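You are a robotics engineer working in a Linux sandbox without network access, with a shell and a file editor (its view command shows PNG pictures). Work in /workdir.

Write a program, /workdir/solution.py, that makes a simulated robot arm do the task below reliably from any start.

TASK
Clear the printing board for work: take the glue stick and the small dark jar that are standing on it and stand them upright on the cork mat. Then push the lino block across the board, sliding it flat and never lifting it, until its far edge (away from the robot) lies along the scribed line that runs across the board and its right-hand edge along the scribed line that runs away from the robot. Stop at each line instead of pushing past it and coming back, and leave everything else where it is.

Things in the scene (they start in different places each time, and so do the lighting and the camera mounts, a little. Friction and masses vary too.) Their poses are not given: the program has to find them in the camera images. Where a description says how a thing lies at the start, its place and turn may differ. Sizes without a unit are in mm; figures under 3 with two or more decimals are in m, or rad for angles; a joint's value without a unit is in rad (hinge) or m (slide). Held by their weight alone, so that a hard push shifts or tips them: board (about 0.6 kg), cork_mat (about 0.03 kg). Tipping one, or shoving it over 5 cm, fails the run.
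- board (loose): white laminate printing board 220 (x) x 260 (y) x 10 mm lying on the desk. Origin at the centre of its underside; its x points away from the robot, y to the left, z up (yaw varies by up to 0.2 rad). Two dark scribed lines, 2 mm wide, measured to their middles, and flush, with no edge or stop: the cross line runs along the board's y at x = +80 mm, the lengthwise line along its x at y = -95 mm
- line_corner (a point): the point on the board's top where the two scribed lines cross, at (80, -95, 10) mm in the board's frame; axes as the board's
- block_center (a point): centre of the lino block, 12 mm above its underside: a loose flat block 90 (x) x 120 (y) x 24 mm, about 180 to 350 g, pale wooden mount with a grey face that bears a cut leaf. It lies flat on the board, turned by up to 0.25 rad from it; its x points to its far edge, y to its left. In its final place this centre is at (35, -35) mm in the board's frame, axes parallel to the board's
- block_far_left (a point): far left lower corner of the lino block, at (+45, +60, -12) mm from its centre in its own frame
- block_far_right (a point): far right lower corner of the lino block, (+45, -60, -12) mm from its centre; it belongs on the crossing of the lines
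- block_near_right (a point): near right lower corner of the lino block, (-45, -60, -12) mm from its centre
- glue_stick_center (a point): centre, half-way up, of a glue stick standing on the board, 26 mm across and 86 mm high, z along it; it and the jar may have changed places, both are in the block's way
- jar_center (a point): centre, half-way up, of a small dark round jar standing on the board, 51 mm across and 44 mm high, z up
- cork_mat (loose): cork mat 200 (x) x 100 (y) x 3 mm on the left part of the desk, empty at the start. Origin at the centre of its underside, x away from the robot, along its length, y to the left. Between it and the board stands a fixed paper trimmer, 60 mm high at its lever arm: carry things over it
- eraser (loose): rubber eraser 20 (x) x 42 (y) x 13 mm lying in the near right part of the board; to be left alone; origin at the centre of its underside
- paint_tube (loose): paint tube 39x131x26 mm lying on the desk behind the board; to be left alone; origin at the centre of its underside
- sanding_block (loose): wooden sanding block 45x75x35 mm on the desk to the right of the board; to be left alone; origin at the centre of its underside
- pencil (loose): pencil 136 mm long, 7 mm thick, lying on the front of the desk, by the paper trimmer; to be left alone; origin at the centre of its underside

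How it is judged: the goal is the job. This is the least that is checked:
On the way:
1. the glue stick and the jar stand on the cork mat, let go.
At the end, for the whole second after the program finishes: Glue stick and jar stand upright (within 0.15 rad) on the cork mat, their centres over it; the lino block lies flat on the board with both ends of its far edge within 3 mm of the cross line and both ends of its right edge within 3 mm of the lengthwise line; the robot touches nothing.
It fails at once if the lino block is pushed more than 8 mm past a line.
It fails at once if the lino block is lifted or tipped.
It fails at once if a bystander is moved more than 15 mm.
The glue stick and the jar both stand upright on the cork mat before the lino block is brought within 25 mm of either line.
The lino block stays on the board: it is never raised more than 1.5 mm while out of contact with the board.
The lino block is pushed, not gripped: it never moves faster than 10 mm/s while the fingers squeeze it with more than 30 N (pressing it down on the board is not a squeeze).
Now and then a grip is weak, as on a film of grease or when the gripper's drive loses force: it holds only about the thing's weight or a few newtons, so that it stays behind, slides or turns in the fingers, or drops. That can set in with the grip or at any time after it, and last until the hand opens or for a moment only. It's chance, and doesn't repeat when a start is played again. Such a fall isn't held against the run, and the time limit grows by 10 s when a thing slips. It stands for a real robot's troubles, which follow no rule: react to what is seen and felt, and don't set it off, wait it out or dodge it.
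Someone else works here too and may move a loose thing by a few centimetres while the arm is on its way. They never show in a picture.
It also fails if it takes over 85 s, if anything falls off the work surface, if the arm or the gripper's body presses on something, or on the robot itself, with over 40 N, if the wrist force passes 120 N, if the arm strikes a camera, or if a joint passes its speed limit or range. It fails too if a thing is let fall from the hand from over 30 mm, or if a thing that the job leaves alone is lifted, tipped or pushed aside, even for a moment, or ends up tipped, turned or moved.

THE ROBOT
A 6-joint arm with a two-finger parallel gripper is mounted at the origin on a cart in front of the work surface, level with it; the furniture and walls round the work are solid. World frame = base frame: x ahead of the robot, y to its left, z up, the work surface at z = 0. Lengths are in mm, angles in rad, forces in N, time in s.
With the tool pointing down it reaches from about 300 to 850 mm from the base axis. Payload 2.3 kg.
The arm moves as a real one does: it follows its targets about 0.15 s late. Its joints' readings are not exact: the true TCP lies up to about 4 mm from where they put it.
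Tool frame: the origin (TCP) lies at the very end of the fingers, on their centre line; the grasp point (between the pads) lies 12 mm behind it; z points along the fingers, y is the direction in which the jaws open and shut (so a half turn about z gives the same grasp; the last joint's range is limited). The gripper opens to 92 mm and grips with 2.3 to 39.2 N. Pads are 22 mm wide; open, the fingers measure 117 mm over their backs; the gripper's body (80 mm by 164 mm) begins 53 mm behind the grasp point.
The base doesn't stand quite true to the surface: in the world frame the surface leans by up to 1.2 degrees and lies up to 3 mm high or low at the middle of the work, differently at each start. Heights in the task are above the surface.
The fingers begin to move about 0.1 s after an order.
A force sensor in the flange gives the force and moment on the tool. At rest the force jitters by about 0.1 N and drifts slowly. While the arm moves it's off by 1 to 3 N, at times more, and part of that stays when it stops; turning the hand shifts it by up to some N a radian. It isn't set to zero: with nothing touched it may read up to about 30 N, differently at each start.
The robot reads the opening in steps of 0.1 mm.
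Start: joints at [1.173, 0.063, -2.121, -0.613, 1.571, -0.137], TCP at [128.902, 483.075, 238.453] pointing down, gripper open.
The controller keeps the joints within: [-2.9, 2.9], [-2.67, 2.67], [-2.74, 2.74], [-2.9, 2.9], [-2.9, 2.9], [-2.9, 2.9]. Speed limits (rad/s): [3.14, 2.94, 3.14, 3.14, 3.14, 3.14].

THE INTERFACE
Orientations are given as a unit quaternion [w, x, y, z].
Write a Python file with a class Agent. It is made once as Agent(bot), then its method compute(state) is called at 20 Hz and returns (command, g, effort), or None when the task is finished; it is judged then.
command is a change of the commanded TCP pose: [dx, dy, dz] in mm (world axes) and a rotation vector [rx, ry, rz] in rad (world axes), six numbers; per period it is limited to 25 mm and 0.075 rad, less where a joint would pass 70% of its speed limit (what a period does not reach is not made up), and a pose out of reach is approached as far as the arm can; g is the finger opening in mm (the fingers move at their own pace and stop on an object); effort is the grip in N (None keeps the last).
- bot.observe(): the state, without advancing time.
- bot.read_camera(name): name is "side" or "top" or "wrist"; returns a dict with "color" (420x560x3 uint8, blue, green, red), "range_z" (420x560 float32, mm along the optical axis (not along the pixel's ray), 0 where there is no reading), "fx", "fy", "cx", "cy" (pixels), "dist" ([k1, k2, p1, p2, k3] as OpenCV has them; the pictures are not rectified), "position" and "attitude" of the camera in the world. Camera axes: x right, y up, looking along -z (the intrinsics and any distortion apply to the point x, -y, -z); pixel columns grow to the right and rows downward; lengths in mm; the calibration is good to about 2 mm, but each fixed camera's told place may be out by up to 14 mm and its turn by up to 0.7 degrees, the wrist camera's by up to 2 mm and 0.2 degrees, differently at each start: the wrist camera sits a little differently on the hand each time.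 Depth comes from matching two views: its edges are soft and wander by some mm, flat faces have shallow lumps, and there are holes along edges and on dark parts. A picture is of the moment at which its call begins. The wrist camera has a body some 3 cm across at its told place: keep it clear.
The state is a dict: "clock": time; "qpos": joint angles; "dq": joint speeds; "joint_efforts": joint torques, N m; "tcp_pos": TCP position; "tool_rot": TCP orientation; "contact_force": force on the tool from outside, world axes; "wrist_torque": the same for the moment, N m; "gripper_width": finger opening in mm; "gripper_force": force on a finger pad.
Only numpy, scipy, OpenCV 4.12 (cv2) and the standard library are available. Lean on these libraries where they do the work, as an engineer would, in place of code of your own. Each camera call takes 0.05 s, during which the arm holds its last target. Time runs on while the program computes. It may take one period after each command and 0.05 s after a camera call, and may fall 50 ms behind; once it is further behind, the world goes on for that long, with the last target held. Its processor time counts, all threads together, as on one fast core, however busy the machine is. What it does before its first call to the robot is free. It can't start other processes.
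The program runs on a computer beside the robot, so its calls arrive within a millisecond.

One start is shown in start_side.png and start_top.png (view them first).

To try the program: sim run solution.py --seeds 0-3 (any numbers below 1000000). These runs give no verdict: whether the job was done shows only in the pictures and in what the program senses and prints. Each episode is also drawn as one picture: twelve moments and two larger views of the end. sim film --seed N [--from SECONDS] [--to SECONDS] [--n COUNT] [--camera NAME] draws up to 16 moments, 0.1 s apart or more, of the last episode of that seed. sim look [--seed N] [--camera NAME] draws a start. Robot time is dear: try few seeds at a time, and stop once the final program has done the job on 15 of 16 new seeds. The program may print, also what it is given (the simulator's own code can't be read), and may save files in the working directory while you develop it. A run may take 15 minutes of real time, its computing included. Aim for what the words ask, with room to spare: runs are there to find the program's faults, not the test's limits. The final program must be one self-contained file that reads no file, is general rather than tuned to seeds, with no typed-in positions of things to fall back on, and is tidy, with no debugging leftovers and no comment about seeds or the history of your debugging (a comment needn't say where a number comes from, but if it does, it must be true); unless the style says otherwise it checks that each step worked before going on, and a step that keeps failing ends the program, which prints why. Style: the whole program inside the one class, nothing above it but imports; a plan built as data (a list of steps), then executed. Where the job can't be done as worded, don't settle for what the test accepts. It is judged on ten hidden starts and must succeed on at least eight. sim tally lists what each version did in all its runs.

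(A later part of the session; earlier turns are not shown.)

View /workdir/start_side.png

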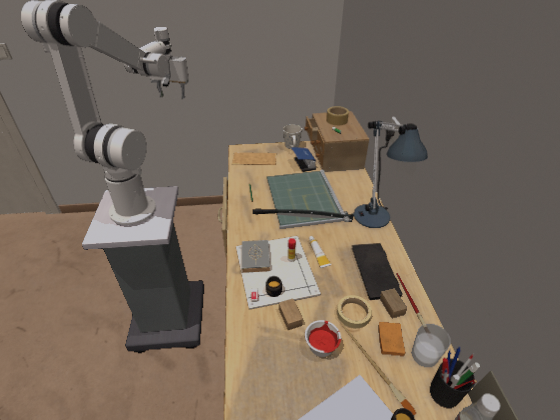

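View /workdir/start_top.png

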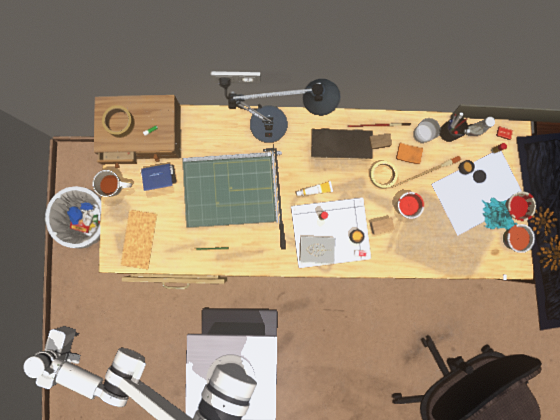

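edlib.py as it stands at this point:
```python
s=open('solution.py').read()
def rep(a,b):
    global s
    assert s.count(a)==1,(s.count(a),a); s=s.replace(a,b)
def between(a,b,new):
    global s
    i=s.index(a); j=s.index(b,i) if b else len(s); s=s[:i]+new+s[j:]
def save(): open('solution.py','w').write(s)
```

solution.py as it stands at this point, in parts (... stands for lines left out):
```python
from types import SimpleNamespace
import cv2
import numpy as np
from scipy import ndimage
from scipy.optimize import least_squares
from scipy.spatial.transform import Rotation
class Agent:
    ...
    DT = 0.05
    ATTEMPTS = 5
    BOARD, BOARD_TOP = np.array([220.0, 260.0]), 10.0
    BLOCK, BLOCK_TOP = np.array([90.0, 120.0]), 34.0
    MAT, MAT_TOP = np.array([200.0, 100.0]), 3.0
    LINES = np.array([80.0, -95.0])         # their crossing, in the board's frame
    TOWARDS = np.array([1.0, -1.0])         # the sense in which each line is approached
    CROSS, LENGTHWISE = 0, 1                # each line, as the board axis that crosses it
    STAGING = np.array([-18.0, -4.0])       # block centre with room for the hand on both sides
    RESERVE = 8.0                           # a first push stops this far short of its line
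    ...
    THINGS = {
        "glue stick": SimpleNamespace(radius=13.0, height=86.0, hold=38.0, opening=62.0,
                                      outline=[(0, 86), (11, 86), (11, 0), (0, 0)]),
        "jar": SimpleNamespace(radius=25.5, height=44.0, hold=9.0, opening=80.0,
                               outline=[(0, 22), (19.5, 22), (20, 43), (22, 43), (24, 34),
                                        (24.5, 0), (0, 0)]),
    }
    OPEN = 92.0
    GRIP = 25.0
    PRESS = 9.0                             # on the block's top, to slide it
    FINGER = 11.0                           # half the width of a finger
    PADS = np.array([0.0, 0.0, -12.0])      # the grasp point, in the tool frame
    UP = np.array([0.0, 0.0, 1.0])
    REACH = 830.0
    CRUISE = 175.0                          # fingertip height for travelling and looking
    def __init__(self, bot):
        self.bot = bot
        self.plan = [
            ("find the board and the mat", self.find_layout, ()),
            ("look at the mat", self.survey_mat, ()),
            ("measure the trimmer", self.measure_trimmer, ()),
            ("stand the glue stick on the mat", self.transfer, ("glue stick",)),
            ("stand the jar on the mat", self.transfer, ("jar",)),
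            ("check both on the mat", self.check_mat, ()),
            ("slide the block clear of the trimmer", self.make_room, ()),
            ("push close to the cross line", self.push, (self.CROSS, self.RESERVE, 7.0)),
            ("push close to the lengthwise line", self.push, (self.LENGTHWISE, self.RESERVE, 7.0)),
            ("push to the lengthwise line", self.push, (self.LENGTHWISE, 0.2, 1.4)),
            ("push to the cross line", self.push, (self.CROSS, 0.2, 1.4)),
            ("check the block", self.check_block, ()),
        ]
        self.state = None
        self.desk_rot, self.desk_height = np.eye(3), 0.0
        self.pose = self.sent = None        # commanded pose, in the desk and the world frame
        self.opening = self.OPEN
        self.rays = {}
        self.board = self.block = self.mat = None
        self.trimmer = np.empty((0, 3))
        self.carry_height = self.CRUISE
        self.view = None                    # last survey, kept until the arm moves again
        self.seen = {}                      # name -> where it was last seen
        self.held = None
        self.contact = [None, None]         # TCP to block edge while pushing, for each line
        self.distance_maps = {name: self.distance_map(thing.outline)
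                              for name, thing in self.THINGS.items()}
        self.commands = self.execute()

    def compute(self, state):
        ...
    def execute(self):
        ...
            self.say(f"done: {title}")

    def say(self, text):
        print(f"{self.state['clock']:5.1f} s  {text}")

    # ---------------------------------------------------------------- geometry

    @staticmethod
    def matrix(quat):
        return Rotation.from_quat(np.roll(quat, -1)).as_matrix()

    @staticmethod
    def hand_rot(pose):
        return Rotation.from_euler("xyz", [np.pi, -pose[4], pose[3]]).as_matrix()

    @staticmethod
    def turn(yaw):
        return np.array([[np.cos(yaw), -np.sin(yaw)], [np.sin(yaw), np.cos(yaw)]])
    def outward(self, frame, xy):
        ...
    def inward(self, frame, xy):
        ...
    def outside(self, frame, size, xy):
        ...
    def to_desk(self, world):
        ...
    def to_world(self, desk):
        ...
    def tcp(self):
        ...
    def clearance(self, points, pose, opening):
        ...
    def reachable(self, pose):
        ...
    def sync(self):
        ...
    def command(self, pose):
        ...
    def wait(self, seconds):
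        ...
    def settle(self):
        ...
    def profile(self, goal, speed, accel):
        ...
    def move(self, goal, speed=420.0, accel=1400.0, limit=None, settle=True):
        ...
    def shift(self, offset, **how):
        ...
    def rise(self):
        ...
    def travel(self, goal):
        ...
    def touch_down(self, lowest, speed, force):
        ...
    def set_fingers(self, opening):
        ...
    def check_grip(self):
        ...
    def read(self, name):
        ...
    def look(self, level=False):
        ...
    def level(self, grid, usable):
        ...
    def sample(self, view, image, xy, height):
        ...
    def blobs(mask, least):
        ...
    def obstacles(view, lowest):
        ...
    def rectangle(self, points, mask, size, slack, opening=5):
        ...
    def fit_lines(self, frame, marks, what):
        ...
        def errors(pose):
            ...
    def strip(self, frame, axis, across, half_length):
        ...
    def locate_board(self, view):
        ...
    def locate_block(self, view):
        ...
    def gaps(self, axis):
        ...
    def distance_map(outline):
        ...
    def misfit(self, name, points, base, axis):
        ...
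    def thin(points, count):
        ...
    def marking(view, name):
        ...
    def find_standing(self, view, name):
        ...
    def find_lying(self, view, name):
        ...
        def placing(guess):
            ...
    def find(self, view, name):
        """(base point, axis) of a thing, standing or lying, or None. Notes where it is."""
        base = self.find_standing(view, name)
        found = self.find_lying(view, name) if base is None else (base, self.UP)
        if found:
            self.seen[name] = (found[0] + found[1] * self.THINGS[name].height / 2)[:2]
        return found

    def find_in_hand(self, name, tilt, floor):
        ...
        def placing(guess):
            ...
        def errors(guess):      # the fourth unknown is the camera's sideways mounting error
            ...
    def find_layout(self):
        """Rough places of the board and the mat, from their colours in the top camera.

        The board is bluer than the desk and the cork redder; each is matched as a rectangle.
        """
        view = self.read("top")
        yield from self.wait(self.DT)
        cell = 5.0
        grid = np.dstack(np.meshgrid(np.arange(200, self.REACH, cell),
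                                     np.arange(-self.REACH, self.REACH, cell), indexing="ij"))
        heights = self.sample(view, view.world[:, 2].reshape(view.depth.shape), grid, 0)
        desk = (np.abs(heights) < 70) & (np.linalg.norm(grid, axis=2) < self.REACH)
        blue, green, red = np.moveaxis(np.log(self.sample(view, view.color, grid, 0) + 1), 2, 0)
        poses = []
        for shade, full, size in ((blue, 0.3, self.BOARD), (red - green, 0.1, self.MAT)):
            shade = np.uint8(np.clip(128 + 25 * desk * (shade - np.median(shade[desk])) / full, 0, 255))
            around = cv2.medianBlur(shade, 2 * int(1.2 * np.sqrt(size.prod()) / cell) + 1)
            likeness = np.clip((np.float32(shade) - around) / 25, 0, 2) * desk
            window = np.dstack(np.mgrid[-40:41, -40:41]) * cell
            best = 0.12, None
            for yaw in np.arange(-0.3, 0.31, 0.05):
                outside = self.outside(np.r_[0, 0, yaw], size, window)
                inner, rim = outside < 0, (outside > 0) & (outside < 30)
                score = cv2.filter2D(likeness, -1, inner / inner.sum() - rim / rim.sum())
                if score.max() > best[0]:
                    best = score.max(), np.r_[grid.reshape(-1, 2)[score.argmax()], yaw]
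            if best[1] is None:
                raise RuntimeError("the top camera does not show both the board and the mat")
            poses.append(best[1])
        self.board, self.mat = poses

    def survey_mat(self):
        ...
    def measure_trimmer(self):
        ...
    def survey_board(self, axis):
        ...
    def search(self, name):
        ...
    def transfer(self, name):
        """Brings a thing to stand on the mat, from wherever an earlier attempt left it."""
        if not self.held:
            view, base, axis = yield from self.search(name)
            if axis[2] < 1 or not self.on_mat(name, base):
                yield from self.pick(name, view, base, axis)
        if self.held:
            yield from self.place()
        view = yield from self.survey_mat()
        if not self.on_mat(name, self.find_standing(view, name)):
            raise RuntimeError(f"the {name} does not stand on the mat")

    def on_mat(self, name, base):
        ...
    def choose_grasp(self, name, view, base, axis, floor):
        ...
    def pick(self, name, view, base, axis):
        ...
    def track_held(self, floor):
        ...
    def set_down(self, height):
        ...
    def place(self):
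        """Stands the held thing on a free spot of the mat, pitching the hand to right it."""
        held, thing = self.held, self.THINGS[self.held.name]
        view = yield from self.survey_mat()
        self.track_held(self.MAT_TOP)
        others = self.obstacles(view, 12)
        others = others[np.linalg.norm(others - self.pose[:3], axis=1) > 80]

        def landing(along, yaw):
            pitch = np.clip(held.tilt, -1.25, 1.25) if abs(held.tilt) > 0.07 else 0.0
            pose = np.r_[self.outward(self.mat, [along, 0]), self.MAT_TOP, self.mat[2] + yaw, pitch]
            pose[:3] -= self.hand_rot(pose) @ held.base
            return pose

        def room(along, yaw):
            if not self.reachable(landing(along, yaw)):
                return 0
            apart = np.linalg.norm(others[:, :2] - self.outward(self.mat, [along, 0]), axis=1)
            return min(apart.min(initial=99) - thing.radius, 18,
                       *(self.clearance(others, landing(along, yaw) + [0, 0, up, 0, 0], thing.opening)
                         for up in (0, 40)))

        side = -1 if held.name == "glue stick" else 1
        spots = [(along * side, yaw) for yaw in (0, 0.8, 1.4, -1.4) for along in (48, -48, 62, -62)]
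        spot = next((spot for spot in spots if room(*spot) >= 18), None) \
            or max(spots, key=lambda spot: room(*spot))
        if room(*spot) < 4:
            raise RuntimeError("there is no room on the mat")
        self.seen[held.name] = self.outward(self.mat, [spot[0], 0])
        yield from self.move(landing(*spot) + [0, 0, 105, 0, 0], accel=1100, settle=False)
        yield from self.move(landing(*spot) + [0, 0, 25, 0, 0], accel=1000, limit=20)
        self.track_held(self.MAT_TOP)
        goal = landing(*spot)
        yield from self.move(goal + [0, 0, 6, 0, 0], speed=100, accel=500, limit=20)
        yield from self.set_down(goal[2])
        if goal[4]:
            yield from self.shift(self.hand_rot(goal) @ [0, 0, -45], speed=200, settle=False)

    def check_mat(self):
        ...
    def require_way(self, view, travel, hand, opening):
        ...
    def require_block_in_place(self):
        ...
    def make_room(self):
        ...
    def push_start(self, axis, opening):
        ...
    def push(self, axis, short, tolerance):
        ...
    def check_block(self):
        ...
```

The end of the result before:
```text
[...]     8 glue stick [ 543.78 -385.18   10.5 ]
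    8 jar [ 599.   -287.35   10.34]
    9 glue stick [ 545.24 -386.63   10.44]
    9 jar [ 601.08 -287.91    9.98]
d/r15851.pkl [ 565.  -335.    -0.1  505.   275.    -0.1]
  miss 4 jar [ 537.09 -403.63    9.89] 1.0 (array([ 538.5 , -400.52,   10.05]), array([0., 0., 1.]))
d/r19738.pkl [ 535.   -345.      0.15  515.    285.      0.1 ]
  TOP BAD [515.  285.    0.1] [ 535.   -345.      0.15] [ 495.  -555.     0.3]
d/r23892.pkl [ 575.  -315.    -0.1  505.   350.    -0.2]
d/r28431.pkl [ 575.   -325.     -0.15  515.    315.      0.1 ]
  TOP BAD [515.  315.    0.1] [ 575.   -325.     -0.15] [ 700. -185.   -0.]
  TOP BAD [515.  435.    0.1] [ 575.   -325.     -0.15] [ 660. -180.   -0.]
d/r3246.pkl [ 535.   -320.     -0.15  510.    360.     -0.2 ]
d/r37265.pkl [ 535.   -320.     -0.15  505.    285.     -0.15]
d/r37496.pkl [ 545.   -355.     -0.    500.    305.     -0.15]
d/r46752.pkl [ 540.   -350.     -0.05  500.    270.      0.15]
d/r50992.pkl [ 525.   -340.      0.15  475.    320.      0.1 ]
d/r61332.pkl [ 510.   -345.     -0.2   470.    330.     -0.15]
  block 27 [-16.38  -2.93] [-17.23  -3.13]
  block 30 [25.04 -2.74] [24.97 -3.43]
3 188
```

```bash
cd /workdir; cat > ed.py <<'E'
from edlib import *
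rep("""            poses.append(best[1])
""","""            poses.append(best[1])
            desk &= grid[..., 1] > best[1][1] + self.BOARD[1]       # the mat is to the left
""")
save()
E
python3 ed.py; OMP_NUM_THREADS=1 python3 hz.py | grep -e pkl -e BAD -e FALSE; for s in 400-403 404-407; do sim run solution.py --seeds $s | grep -v -e "  done: " -e printed: -e drawn; done
```

```text
d/r13209.pkl [ 550.  -345.    -0.1  475.   305.    -0.1]
d/r15851.pkl [ 565.  -335.    -0.1  505.   275.    -0.1]
d/r19738.pkl [ 535.   -345.      0.15  515.    285.      0.1 ]
d/r23892.pkl [ 575.  -315.    -0.1  505.   350.    -0.2]
d/r28431.pkl [ 575.   -325.     -0.15  515.    315.      0.1 ]
d/r3246.pkl [ 535.   -320.     -0.15  510.    360.     -0.2 ]
d/r37265.pkl [ 535.   -320.     -0.15  505.    285.     -0.15]
d/r37496.pkl [ 545.   -355.     -0.    500.    305.     -0.15]
d/r46752.pkl [ 540.   -350.     -0.05  500.    270.      0.15]
d/r50992.pkl [ 525.   -340.      0.15  475.    320.      0.1 ]
d/r61332.pkl [ 510.   -345.     -0.2   470.    330.     -0.15]
seed 400: ran (63.75 s, 0.05 s of it while the program computed)
  peaks (forces smoothed over 0.04 s; joint_speed as a share of its limit): {'wrist_N': 11.35, 'joint_speed': 0.47}
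     62.4 s  the far and right edges' ends are [ 0.5  0.2 -0.1  0.1] mm short of their lines
seed 401: ran (65.12 s, 0.07 s of it while the program computed)
  peaks (forces smoothed over 0.04 s; joint_speed as a share of its limit): {'wrist_N': 41.54, 'joint_speed': 0.45}; upsets: ['cork_mat was moved 19 mm at 1.5 s']
     24.9 s  stand the jar on the mat, attempt 1: the hand met something unexpected
     63.8 s  the far and right edges' ends are [-0.4  0.1  0.7  0.3] mm short of their lines
seed 402: ran (60.8 s)
  peaks (forces smoothed over 0.04 s; joint_speed as a share of its limit): {'wrist_N': 11.25, 'joint_speed': 0.46}; upsets: ['cork_mat was moved 20 mm at 0.9 s']
     59.5 s  the far and right edges' ends are [0.5 0.2 0.7 0.9] mm short of their lines
seed 403: ran (61.1 s)
  peaks (forces smoothed over 0.04 s; joint_speed as a share of its limit): {'wrist_N': 11.42, 'joint_speed': 0.45}; upsets: ['cork_mat was moved 28 mm at 1.1 s']
     59.8 s  the far and right edges' ends are [0.1 0.1 0.9 0.9] mm short of their lines
4 run
seed 404: ran (62.5 s)
  peaks (forces smoothed over 0.04 s; joint_speed as a share of its limit): {'wrist_N': 10.6, 'joint_speed': 0.45}; upsets: ['cork_mat was moved 27 mm at 1.2 s']
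     61.1 s  the far and right edges' ends are [-0.2  0.   0.4  0.3] mm short of their lines
seed 405: ran (63.25 s, 0.05 s of it while the program computed)
  peaks (forces smoothed over 0.04 s; joint_speed as a share of its limit): {'wrist_N': 11.42, 'joint_speed': 0.45}
     61.9 s  the far and right edges' ends are [0.4 0.1 0.4 0.6] mm short of their lines
seed 406: ran (63.1 s)
  peaks (forces smoothed over 0.04 s; joint_speed as a share of its limit): {'wrist_N': 15.12, 'joint_speed': 0.45}
     61.8 s  the far and right edges' ends are [0.9 0.7 0.1 0.2] mm short of their lines
seed 407: ran (61.65 s)
  peaks (forces smoothed over 0.04 s; joint_speed as a share of its limit): {'wrist_N': 9.99, 'joint_speed': 0.45}
     60.3 s  the far and right edges' ends are [0.  0.3 0.3 0. ] mm short of their lines
4 run
```

```bash
cd /workdir; sim film --seed 401 --from 23.4 --to 26.4 --n 16 --camera wrist; ls -t pics | head -12
```

```text
picture: /workdir/pics/part_2_401.png
part_2_401.png
film_51_407.png
film_51_406.png
film_51_405.png
film_51_404.png
film_47_403.png
film_47_402.png
film_47_401.png
film_47_400.png
film_43_301.png
film_42_307.png
film_42_306.png
```

View /workdir/pics/part_2_401.png

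View /workdir/pics/film_47_401.png

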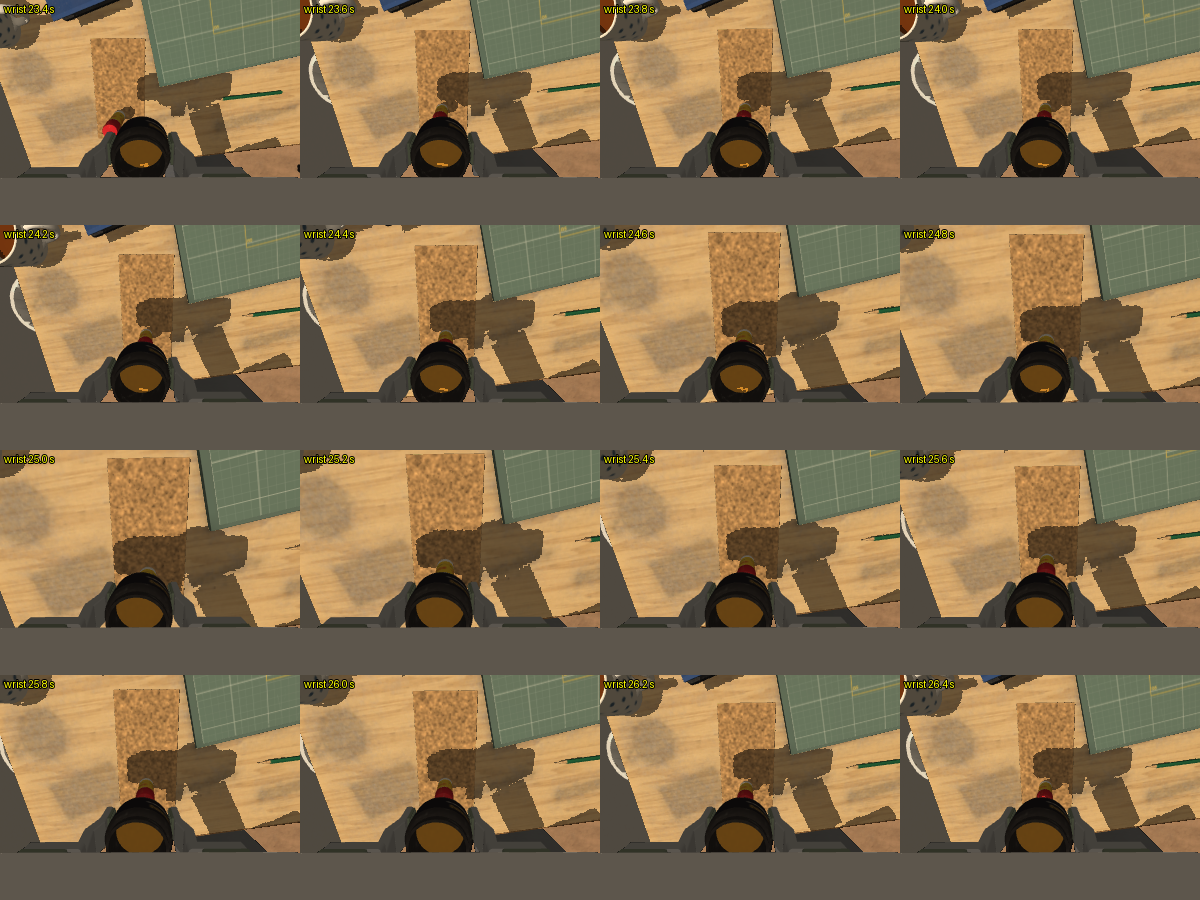

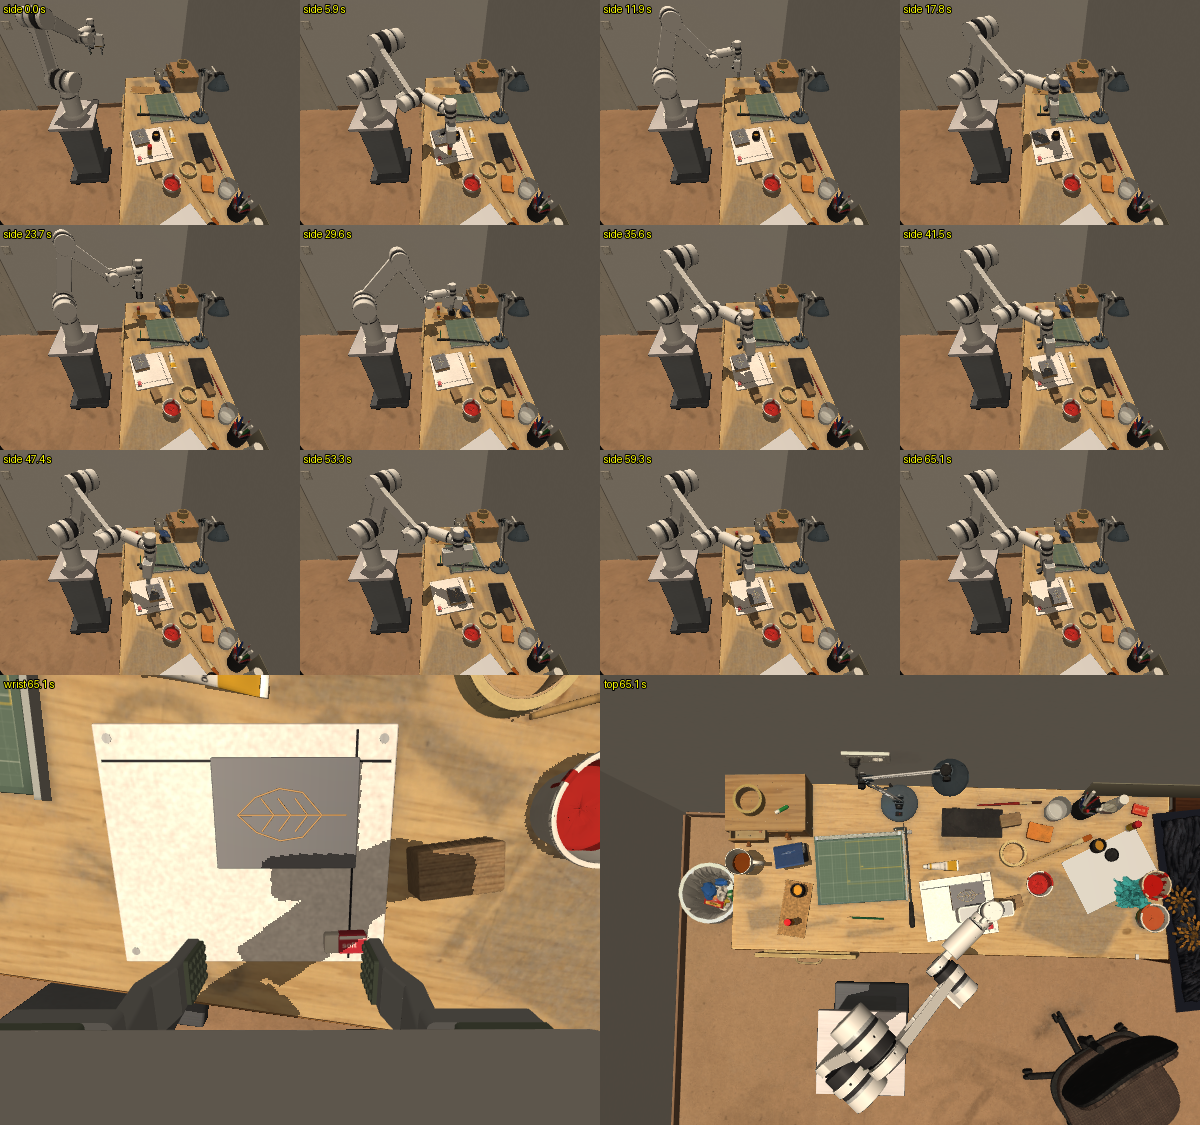

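```bash
cd /workdir; cat > ed.py <<'E'
from edlib import *
rep("""        self.held = None
        self.contact""","""        self.stood = {}                     # name -> where it stands, in the mat's frame
        self.held = None
        self.contact""")
rep('''left it."""
        if not self.held:''','''left it."""
        self.stood.pop(name, None)
        if not self.held:''')
rep("""        if not self.on_mat(name, self.find_standing(view, name)):
            raise RuntimeError(f"the {name} does not stand on the mat")
""","""        base = self.find_standing(view, name)
        if not self.on_mat(name, base):
            raise RuntimeError(f"the {name} does not stand on the mat")
        self.stood[name] = self.inward(self.mat, base[:2])
""")
rep("""axis=1) > 80]

""","""axis=1) > 80]
        for name, place in self.stood.items():      # the load may hide what is already there
            angles = np.linspace(0, 2 * np.pi, 16)
            rim = self.outward(self.mat, place + self.THINGS[name].radius * np.c_[np.cos(angles), np.sin(angles)])
            for height in np.linspace(10, self.MAT_TOP + self.THINGS[name].height, 8):
                others = np.vstack([others, np.c_[rim, np.full(len(rim), height)]])

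""")
rep("""            angles = np.linspace(0, 2 * np.pi, 16)
            rim = self.outward(self.mat, place + self.THINGS[name].radius * np.c_[np.cos(angles), np.sin(angles)])
            for height in np.linspace(10, self.MAT_TOP + self.THINGS[name].height, 8):
                others = np.vstack([others, np.c_[rim, np.full(len(rim), height)]])
""","""            others = np.vstack([others, self.wall_points(name, self.outward(self.mat, place))])
""")
rep("""    @staticmethod
    def thin(""",'''    def wall_points(self, name, place):
        """Points all over the wall of a thing standing on the mat."""
        thing = self.THINGS[name]
        angle, height = (grid.ravel() for grid in np.meshgrid(np.arange(0, 2 * np.pi, 0.4),
                                                              np.linspace(0, thing.height, 9)))
        return np.c_[thing.radius * np.cos(angle), thing.radius * np.sin(angle), height] \\
            + [*place, self.MAT_TOP]

    @staticmethod
    def thin(''')
rep("thing.radius, 18,","thing.radius, 12,")
rep("room(*spot) >= 18","room(*spot) >= 12")
save()
E
python3 ed.py; sim run solution.py --seeds 401-401 | grep -v -e "  done: " -e printed: -e drawn;  for s in 500-503 504-507; do sim run solution.py --seeds $s | grep -v -e "  done: " -e printed: -e drawn; done
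```

```text
seed 401: ran (60.7 s)
  peaks (forces smoothed over 0.04 s; joint_speed as a share of its limit): {'wrist_N': 9.52, 'joint_speed': 0.45}; upsets: ['cork_mat was moved 19 mm at 1.4 s']
     59.4 s  the far and right edges' ends are [-0.   0.   0.3  0.3] mm short of their lines
1 run
seed 500: ran (60.9 s, 0.05 s of it while the program computed)
  peaks (forces smoothed over 0.04 s; joint_speed as a share of its limit): {'wrist_N': 14.24, 'joint_speed': 0.45}; upsets: ['cork_mat was moved 22 mm at 1.4 s']
     59.5 s  the far and right edges' ends are [0.3 0.1 0.4 0.6] mm short of their lines
seed 501: ran (67.65 s)
  peaks (forces smoothed over 0.04 s; joint_speed as a share of its limit): {'wrist_N': 10.67, 'joint_speed': 0.45}
     22.2 s  stand the jar on the mat, attempt 1: the grip on the jar is weak
     66.3 s  the far and right edges' ends are [ 0.7 -0.   0.3  0.9] mm short of their lines
seed 502: ran (62.2 s)
  peaks (forces smoothed over 0.04 s; joint_speed as a share of its limit): {'wrist_N': 11.49, 'joint_speed': 0.46}; upsets: ['cork_mat was moved 20 mm at 1.0 s']
     60.9 s  the far and right edges' ends are [ 0.5 -0.  -0.4  0. ] mm short of their lines
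seed 503: ran (64.2 s)
  peaks (forces smoothed over 0.04 s; joint_speed as a share of its limit): {'wrist_N': 10.8, 'joint_speed': 0.46}
     62.9 s  the far and right edges' ends are [0.4 0.1 0.4 0.7] mm short of their lines
4 run
seed 504: ran (62.65 s, 0.05 s of it while the program computed)
  peaks (forces smoothed over 0.04 s; joint_speed as a share of its limit): {'wrist_N': 10.45, 'joint_speed': 0.45}
     61.3 s  the far and right edges' ends are [0.5 0.2 0.2 0.5] mm short of their lines
seed 505: ran (62.5 s)
  peaks (forces smoothed over 0.04 s; joint_speed as a share of its limit): {'wrist_N': 10.64, 'joint_speed': 0.45}
     61.1 s  the far and right edges' ends are [0.5 0.3 0.5 0.6] mm short of their lines
seed 506: ran (61.9 s, 0.1 s of it while the program computed)
  peaks (forces smoothed over 0.04 s; joint_speed as a share of its limit): {'wrist_N': 12.73, 'joint_speed': 0.45}; upsets: ['cork_mat was moved 34 mm at 1.4 s']
     60.5 s  the far and right edges' ends are [0.2 0.4 0.8 0.6] mm short of their lines
seed 507: ran (74.3 s)
  peaks (forces smoothed over 0.04 s; joint_speed as a share of its limit): {'wrist_N': 12.54, 'joint_speed': 0.45}
      9.9 s  stand the glue stick on the mat, attempt 1: the grip on the glue stick is weak
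     28.8 s  stand the jar on the mat, attempt 1: the grip on the jar is weak
     73.0 s  the far and right edges' ends are [0.1 0.2 0.9 0.9] mm short of their lines
4 run
```

```bash
cd /workdir; for s in 508-511 512-515; do sim run solution.py --seeds $s | grep -v -e "  done: " -e printed: -e drawn; done; cat > fin.py <<'E'
import cv2,glob,numpy as np
W=[];M=[]
for s in range(500,516):
    im=cv2.imread(sorted(glob.glob(f'pics/film_*_{s}.png'))[-1])
    w=im[705:985,60:460].copy();cv2.putText(w,str(s),(5,270),0,.8,(255,0,0),2);W.append(w)
    M.append(cv2.resize(im[830:990,720:1030],None,fx=1.6,fy=1.6,interpolation=cv2.INTER_CUBIC))
for n,L in(('a',W),('b',M)): cv2.imwrite(n+'.png',np.vstack([np.hstack(L[i:i+4]) for i in range(0,16,4)]))
E
python3 fin.py; sim tally | tail -8
```

View /workdir/a.png

View /workdir/b.png

```text
seed 508: ran (64.51 s, 0.06 s of it while the program computed)
  peaks (forces smoothed over 0.04 s; joint_speed as a share of its limit): {'wrist_N': 14.14, 'joint_speed': 0.45}; upsets: ['cork_mat was moved 34 mm at 11.1 s']
     63.2 s  the far and right edges' ends are [-0.4 -0.2  0.1 -0.1] mm short of their lines
seed 509: ran (61.4 s)
  peaks (forces smoothed over 0.04 s; joint_speed as a share of its limit): {'wrist_N': 11.92, 'joint_speed': 0.45}
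     60.0 s  the far and right edges' ends are [0.5 0.2 0.4 0.6] mm short of their lines
seed 510: ran (75.75 s)
  peaks (forces smoothed over 0.04 s; joint_speed as a share of its limit): {'wrist_N': 11.54, 'joint_speed': 0.45}
     21.9 s  stand the jar on the mat, attempt 1: the grip on the jar is weak
     28.1 s  stand the jar on the mat, attempt 2: the grip on the jar is weak
     74.4 s  the far and right edges' ends are [0.7 0.4 0.5 0.7] mm short of their lines
seed 511: ran (62.15 s)
  peaks (forces smoothed over 0.04 s; joint_speed as a share of its limit): {'wrist_N': 10.13, 'joint_speed': 0.45}
     60.8 s  the far and right edges' ends are [-0.2  0.   0.6  0.5] mm short of their lines
4 run
seed 512: ran (62.6 s)
  peaks (forces smoothed over 0.04 s; joint_speed as a share of its limit): {'wrist_N': 10.98, 'joint_speed': 0.45}
     61.2 s  the far and right edges' ends are [0.  0.2 0.8 0.7] mm short of their lines
seed 513: ran (64.1 s)
  peaks (forces smoothed over 0.04 s; joint_speed as a share of its limit): {'wrist_N': 10.87, 'joint_speed': 0.46}; upsets: ['cork_mat was moved 31 mm at 1.1 s']
     62.8 s  the far and right edges' ends are [-0.1  0.  -0.1 -0.2] mm short of their lines
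seed 514: ran (63.9 s)
  peaks (forces smoothed over 0.04 s; joint_speed as a share of its limit): {'wrist_N': 10.45, 'joint_speed': 0.47}
     62.5 s  the far and right edges' ends are [-0.   0.   0.5  0.5] mm short of their lines
seed 515: ran (60.95 s)
  peaks (forces smoothed over 0.04 s; joint_speed as a share of its limit): {'wrist_N': 11.31, 'joint_speed': 0.45}
     59.6 s  the far and right edges' ends are [-0.4  0.7  0.8  0. ] mm short of their lines
4 run
version 10, solution.py: 4 runs, on seeds 100-103; peak wrist force 14 N, highest fall 0 mm, largest shift of a thing to be left alone 0 mm
version 11, dev.py: 1 runs, on seeds 103; peak wrist force 10 N, highest fall 0 mm, largest shift of a thing to be left alone 0 mm
version 12, solution.py: 8 runs, on seeds 200-207; peak wrist force 15 N, highest fall 0 mm, largest shift of a thing to be left alone 0 mm
version 13, dev.py: 1 runs, on seeds 204; peak wrist force 12 N, highest fall 0 mm, largest shift of a thing to be left alone 0 mm
version 14, solution.py: 8 runs, on seeds 300-307; peak wrist force 13 N, highest fall 0 mm, largest shift of a thing to be left alone 0 mm
version 15, dev.py: 1 runs, on seeds 301; peak wrist force 1 N, highest fall 0 mm, largest shift of a thing to be left alone 0 mm
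version 16, solution.py: 8 runs, on seeds 400-407; peak wrist force 42 N, highest fall 3 mm, largest shift of a thing to be left alone 0 mm
version 17, solution.py as it stands: 17 runs, on seeds 401,500-515; peak wrist force 14 N, highest fall 0 mm, largest shift of a thing to be left alone 0 mm
```

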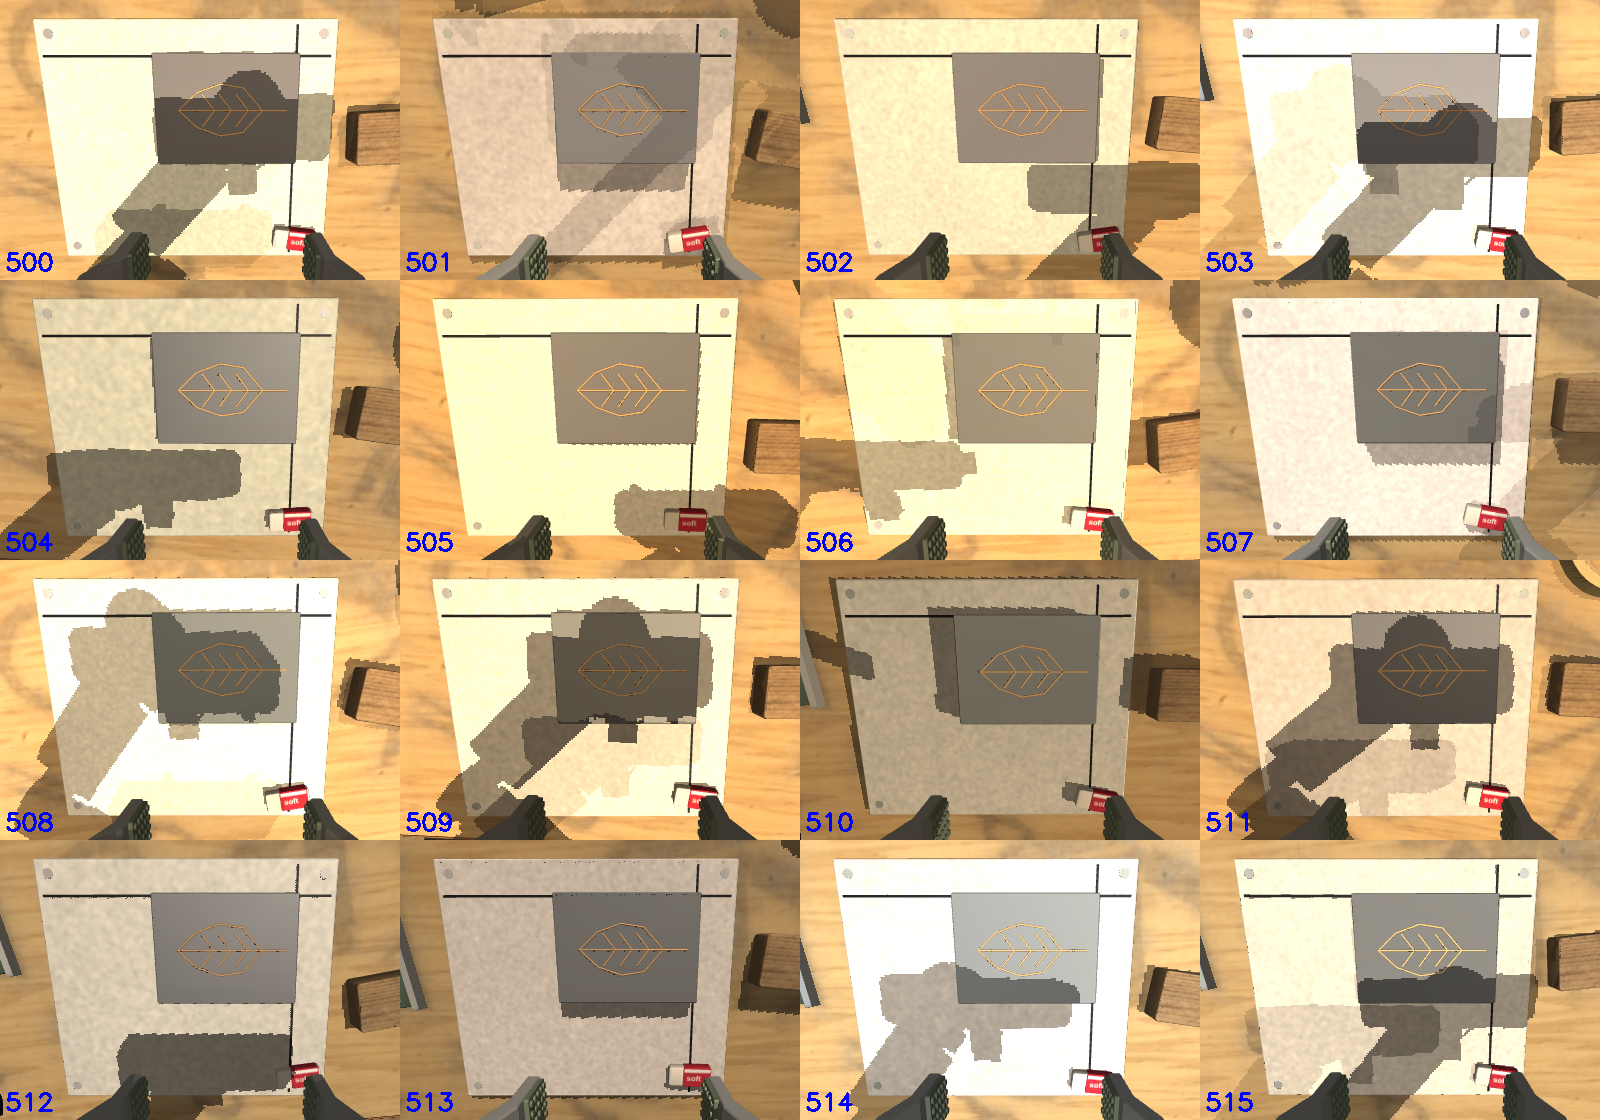

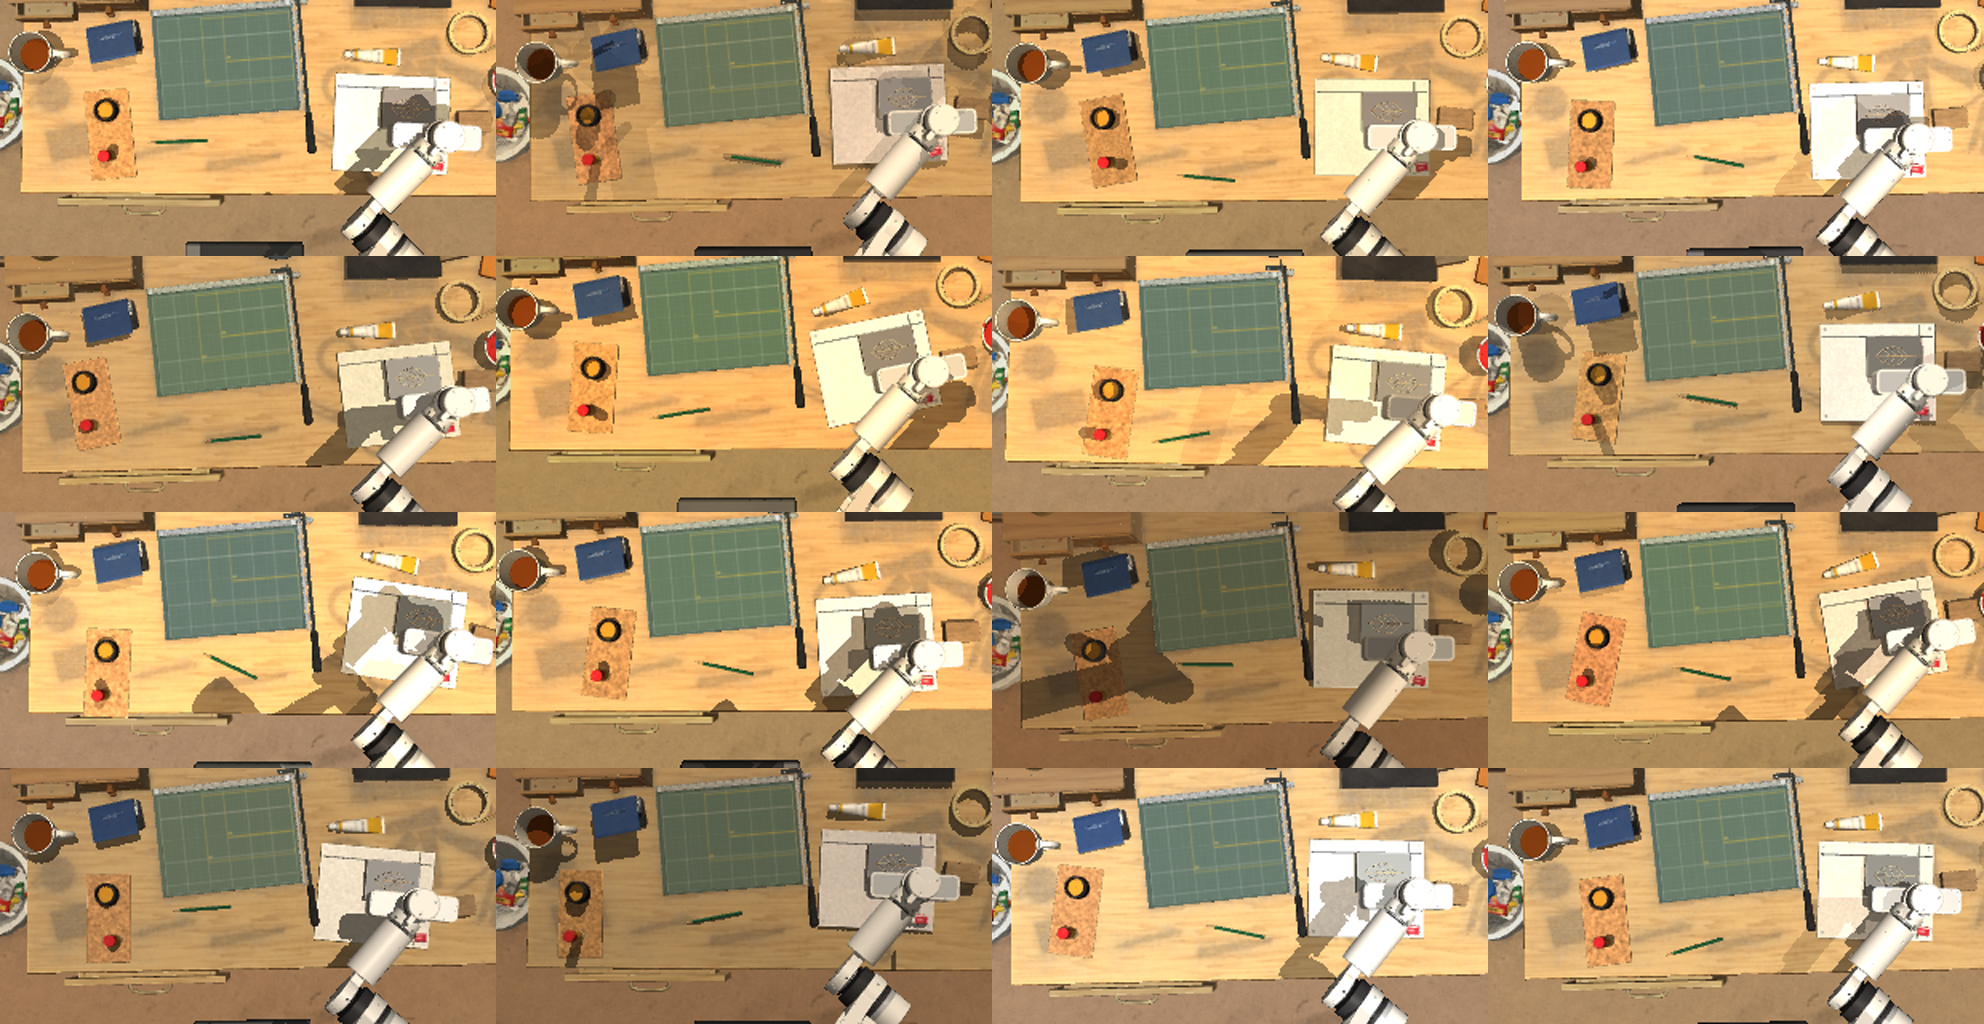

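```bash
cd /workdir; sim tally | head -10; grep -n -i -E "seed|debug|open\(|pickle" solution.py; grep -n -E "^[^ ]" solution.py; rm -rf d t[123].py dev.py p[01].py __pycache__; mkdir -p scratch; for f in *.py *.txt a.png b.png c.png; do [ $f != solution.py ] && mv $f scratch/; done; ls
```

```text
versions 1-5: 14 runs
version 6, t2.py: 2 runs, on seeds 10,14; peak wrist force 13 N, highest fall 517 mm, largest shift of a thing to be left alone 753 mm
version 7, t1.py: 1 runs, on seeds 12; peak wrist force 10 N, highest fall 122 mm, largest shift of a thing to be left alone 0 mm
version 8, t2.py: 1 runs, on seeds 14; peak wrist force 13 N, highest fall 539 mm, largest shift of a thing to be left alone 863 mm
version 9, t3.py: 2 runs, on seeds 15-16; peak wrist force 12 N, highest fall 134 mm, largest shift of a thing to be left alone 4 mm
version 10, solution.py: 4 runs, on seeds 100-103; peak wrist force 14 N, highest fall 0 mm, largest shift of a thing to be left alone 0 mm
version 11, dev.py: 1 runs, on seeds 103; peak wrist force 10 N, highest fall 0 mm, largest shift of a thing to be left alone 0 mm
version 12, solution.py: 8 runs, on seeds 200-207; peak wrist force 15 N, highest fall 0 mm, largest shift of a thing to be left alone 0 mm
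version 13, dev.py: 1 runs, on seeds 204; peak wrist force 12 N, highest fall 0 mm, largest shift of a thing to be left alone 0 mm
version 14, solution.py: 8 runs, on seeds 300-307; peak wrist force 13 N, highest fall 0 mm, largest shift of a thing to be left alone 0 mm
489:            seeds, seed_height = self.marking(view, name), thing.height - 14
494:            seeds = (view.grey < 125) & (view.height > ground + 36) & (view.height < 85)
495:            seeds, seed_height = cv2.morphologyEx(np.uint8(seeds), cv2.MORPH_OPEN, np.ones((9, 9))), 20
499:            return guess[..., :3] - seed_height * axis, axis
501:        for blob in self.blobs(seeds, 60):
504:            seed = np.r_[mark[mark[:, 2] > top - 6, :2].mean(axis=0), top - radius]
505:            if not -4 < seed[2] - radius < 36 or np.ptp(mark[:, :2], axis=0).max() > 75 \
506:                    or np.linalg.norm(seed) > self.REACH:
508:            near = np.linalg.norm(view.points - seed, axis=2) < seed_height + radius * 0.8
509:            near &= view.height > seed[2] - radius * 0.35
511:            guesses = np.c_[np.tile(seed, (48, 1)), np.linspace(0, 2 * np.pi, 48, endpoint=False)]
517:            fit = min(fits, key=lambda one: (np.linalg.norm(one.x[:3] - seed) > 16, one.cost))
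1:from types import SimpleNamespace
3:import cv2
4:import numpy as np
5:from scipy import ndimage
6:from scipy.optimize import least_squares
7:from scipy.spatial.transform import Rotation
10:class Agent:
pics
scratch
solution.py
start_side.png
start_top.png
```

View /workdir/pics/film_18_14.png

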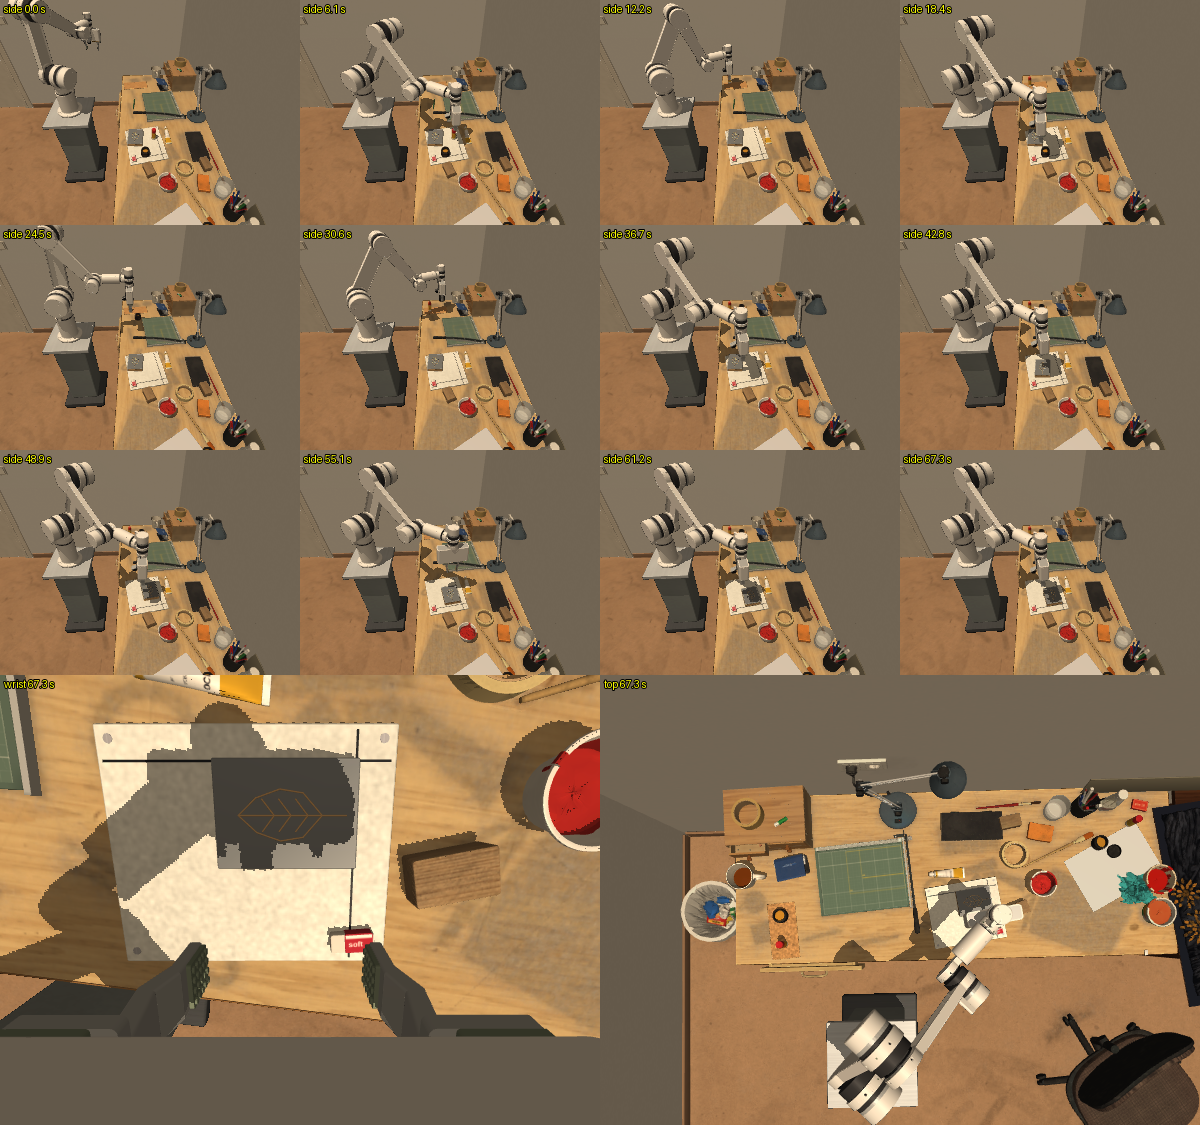

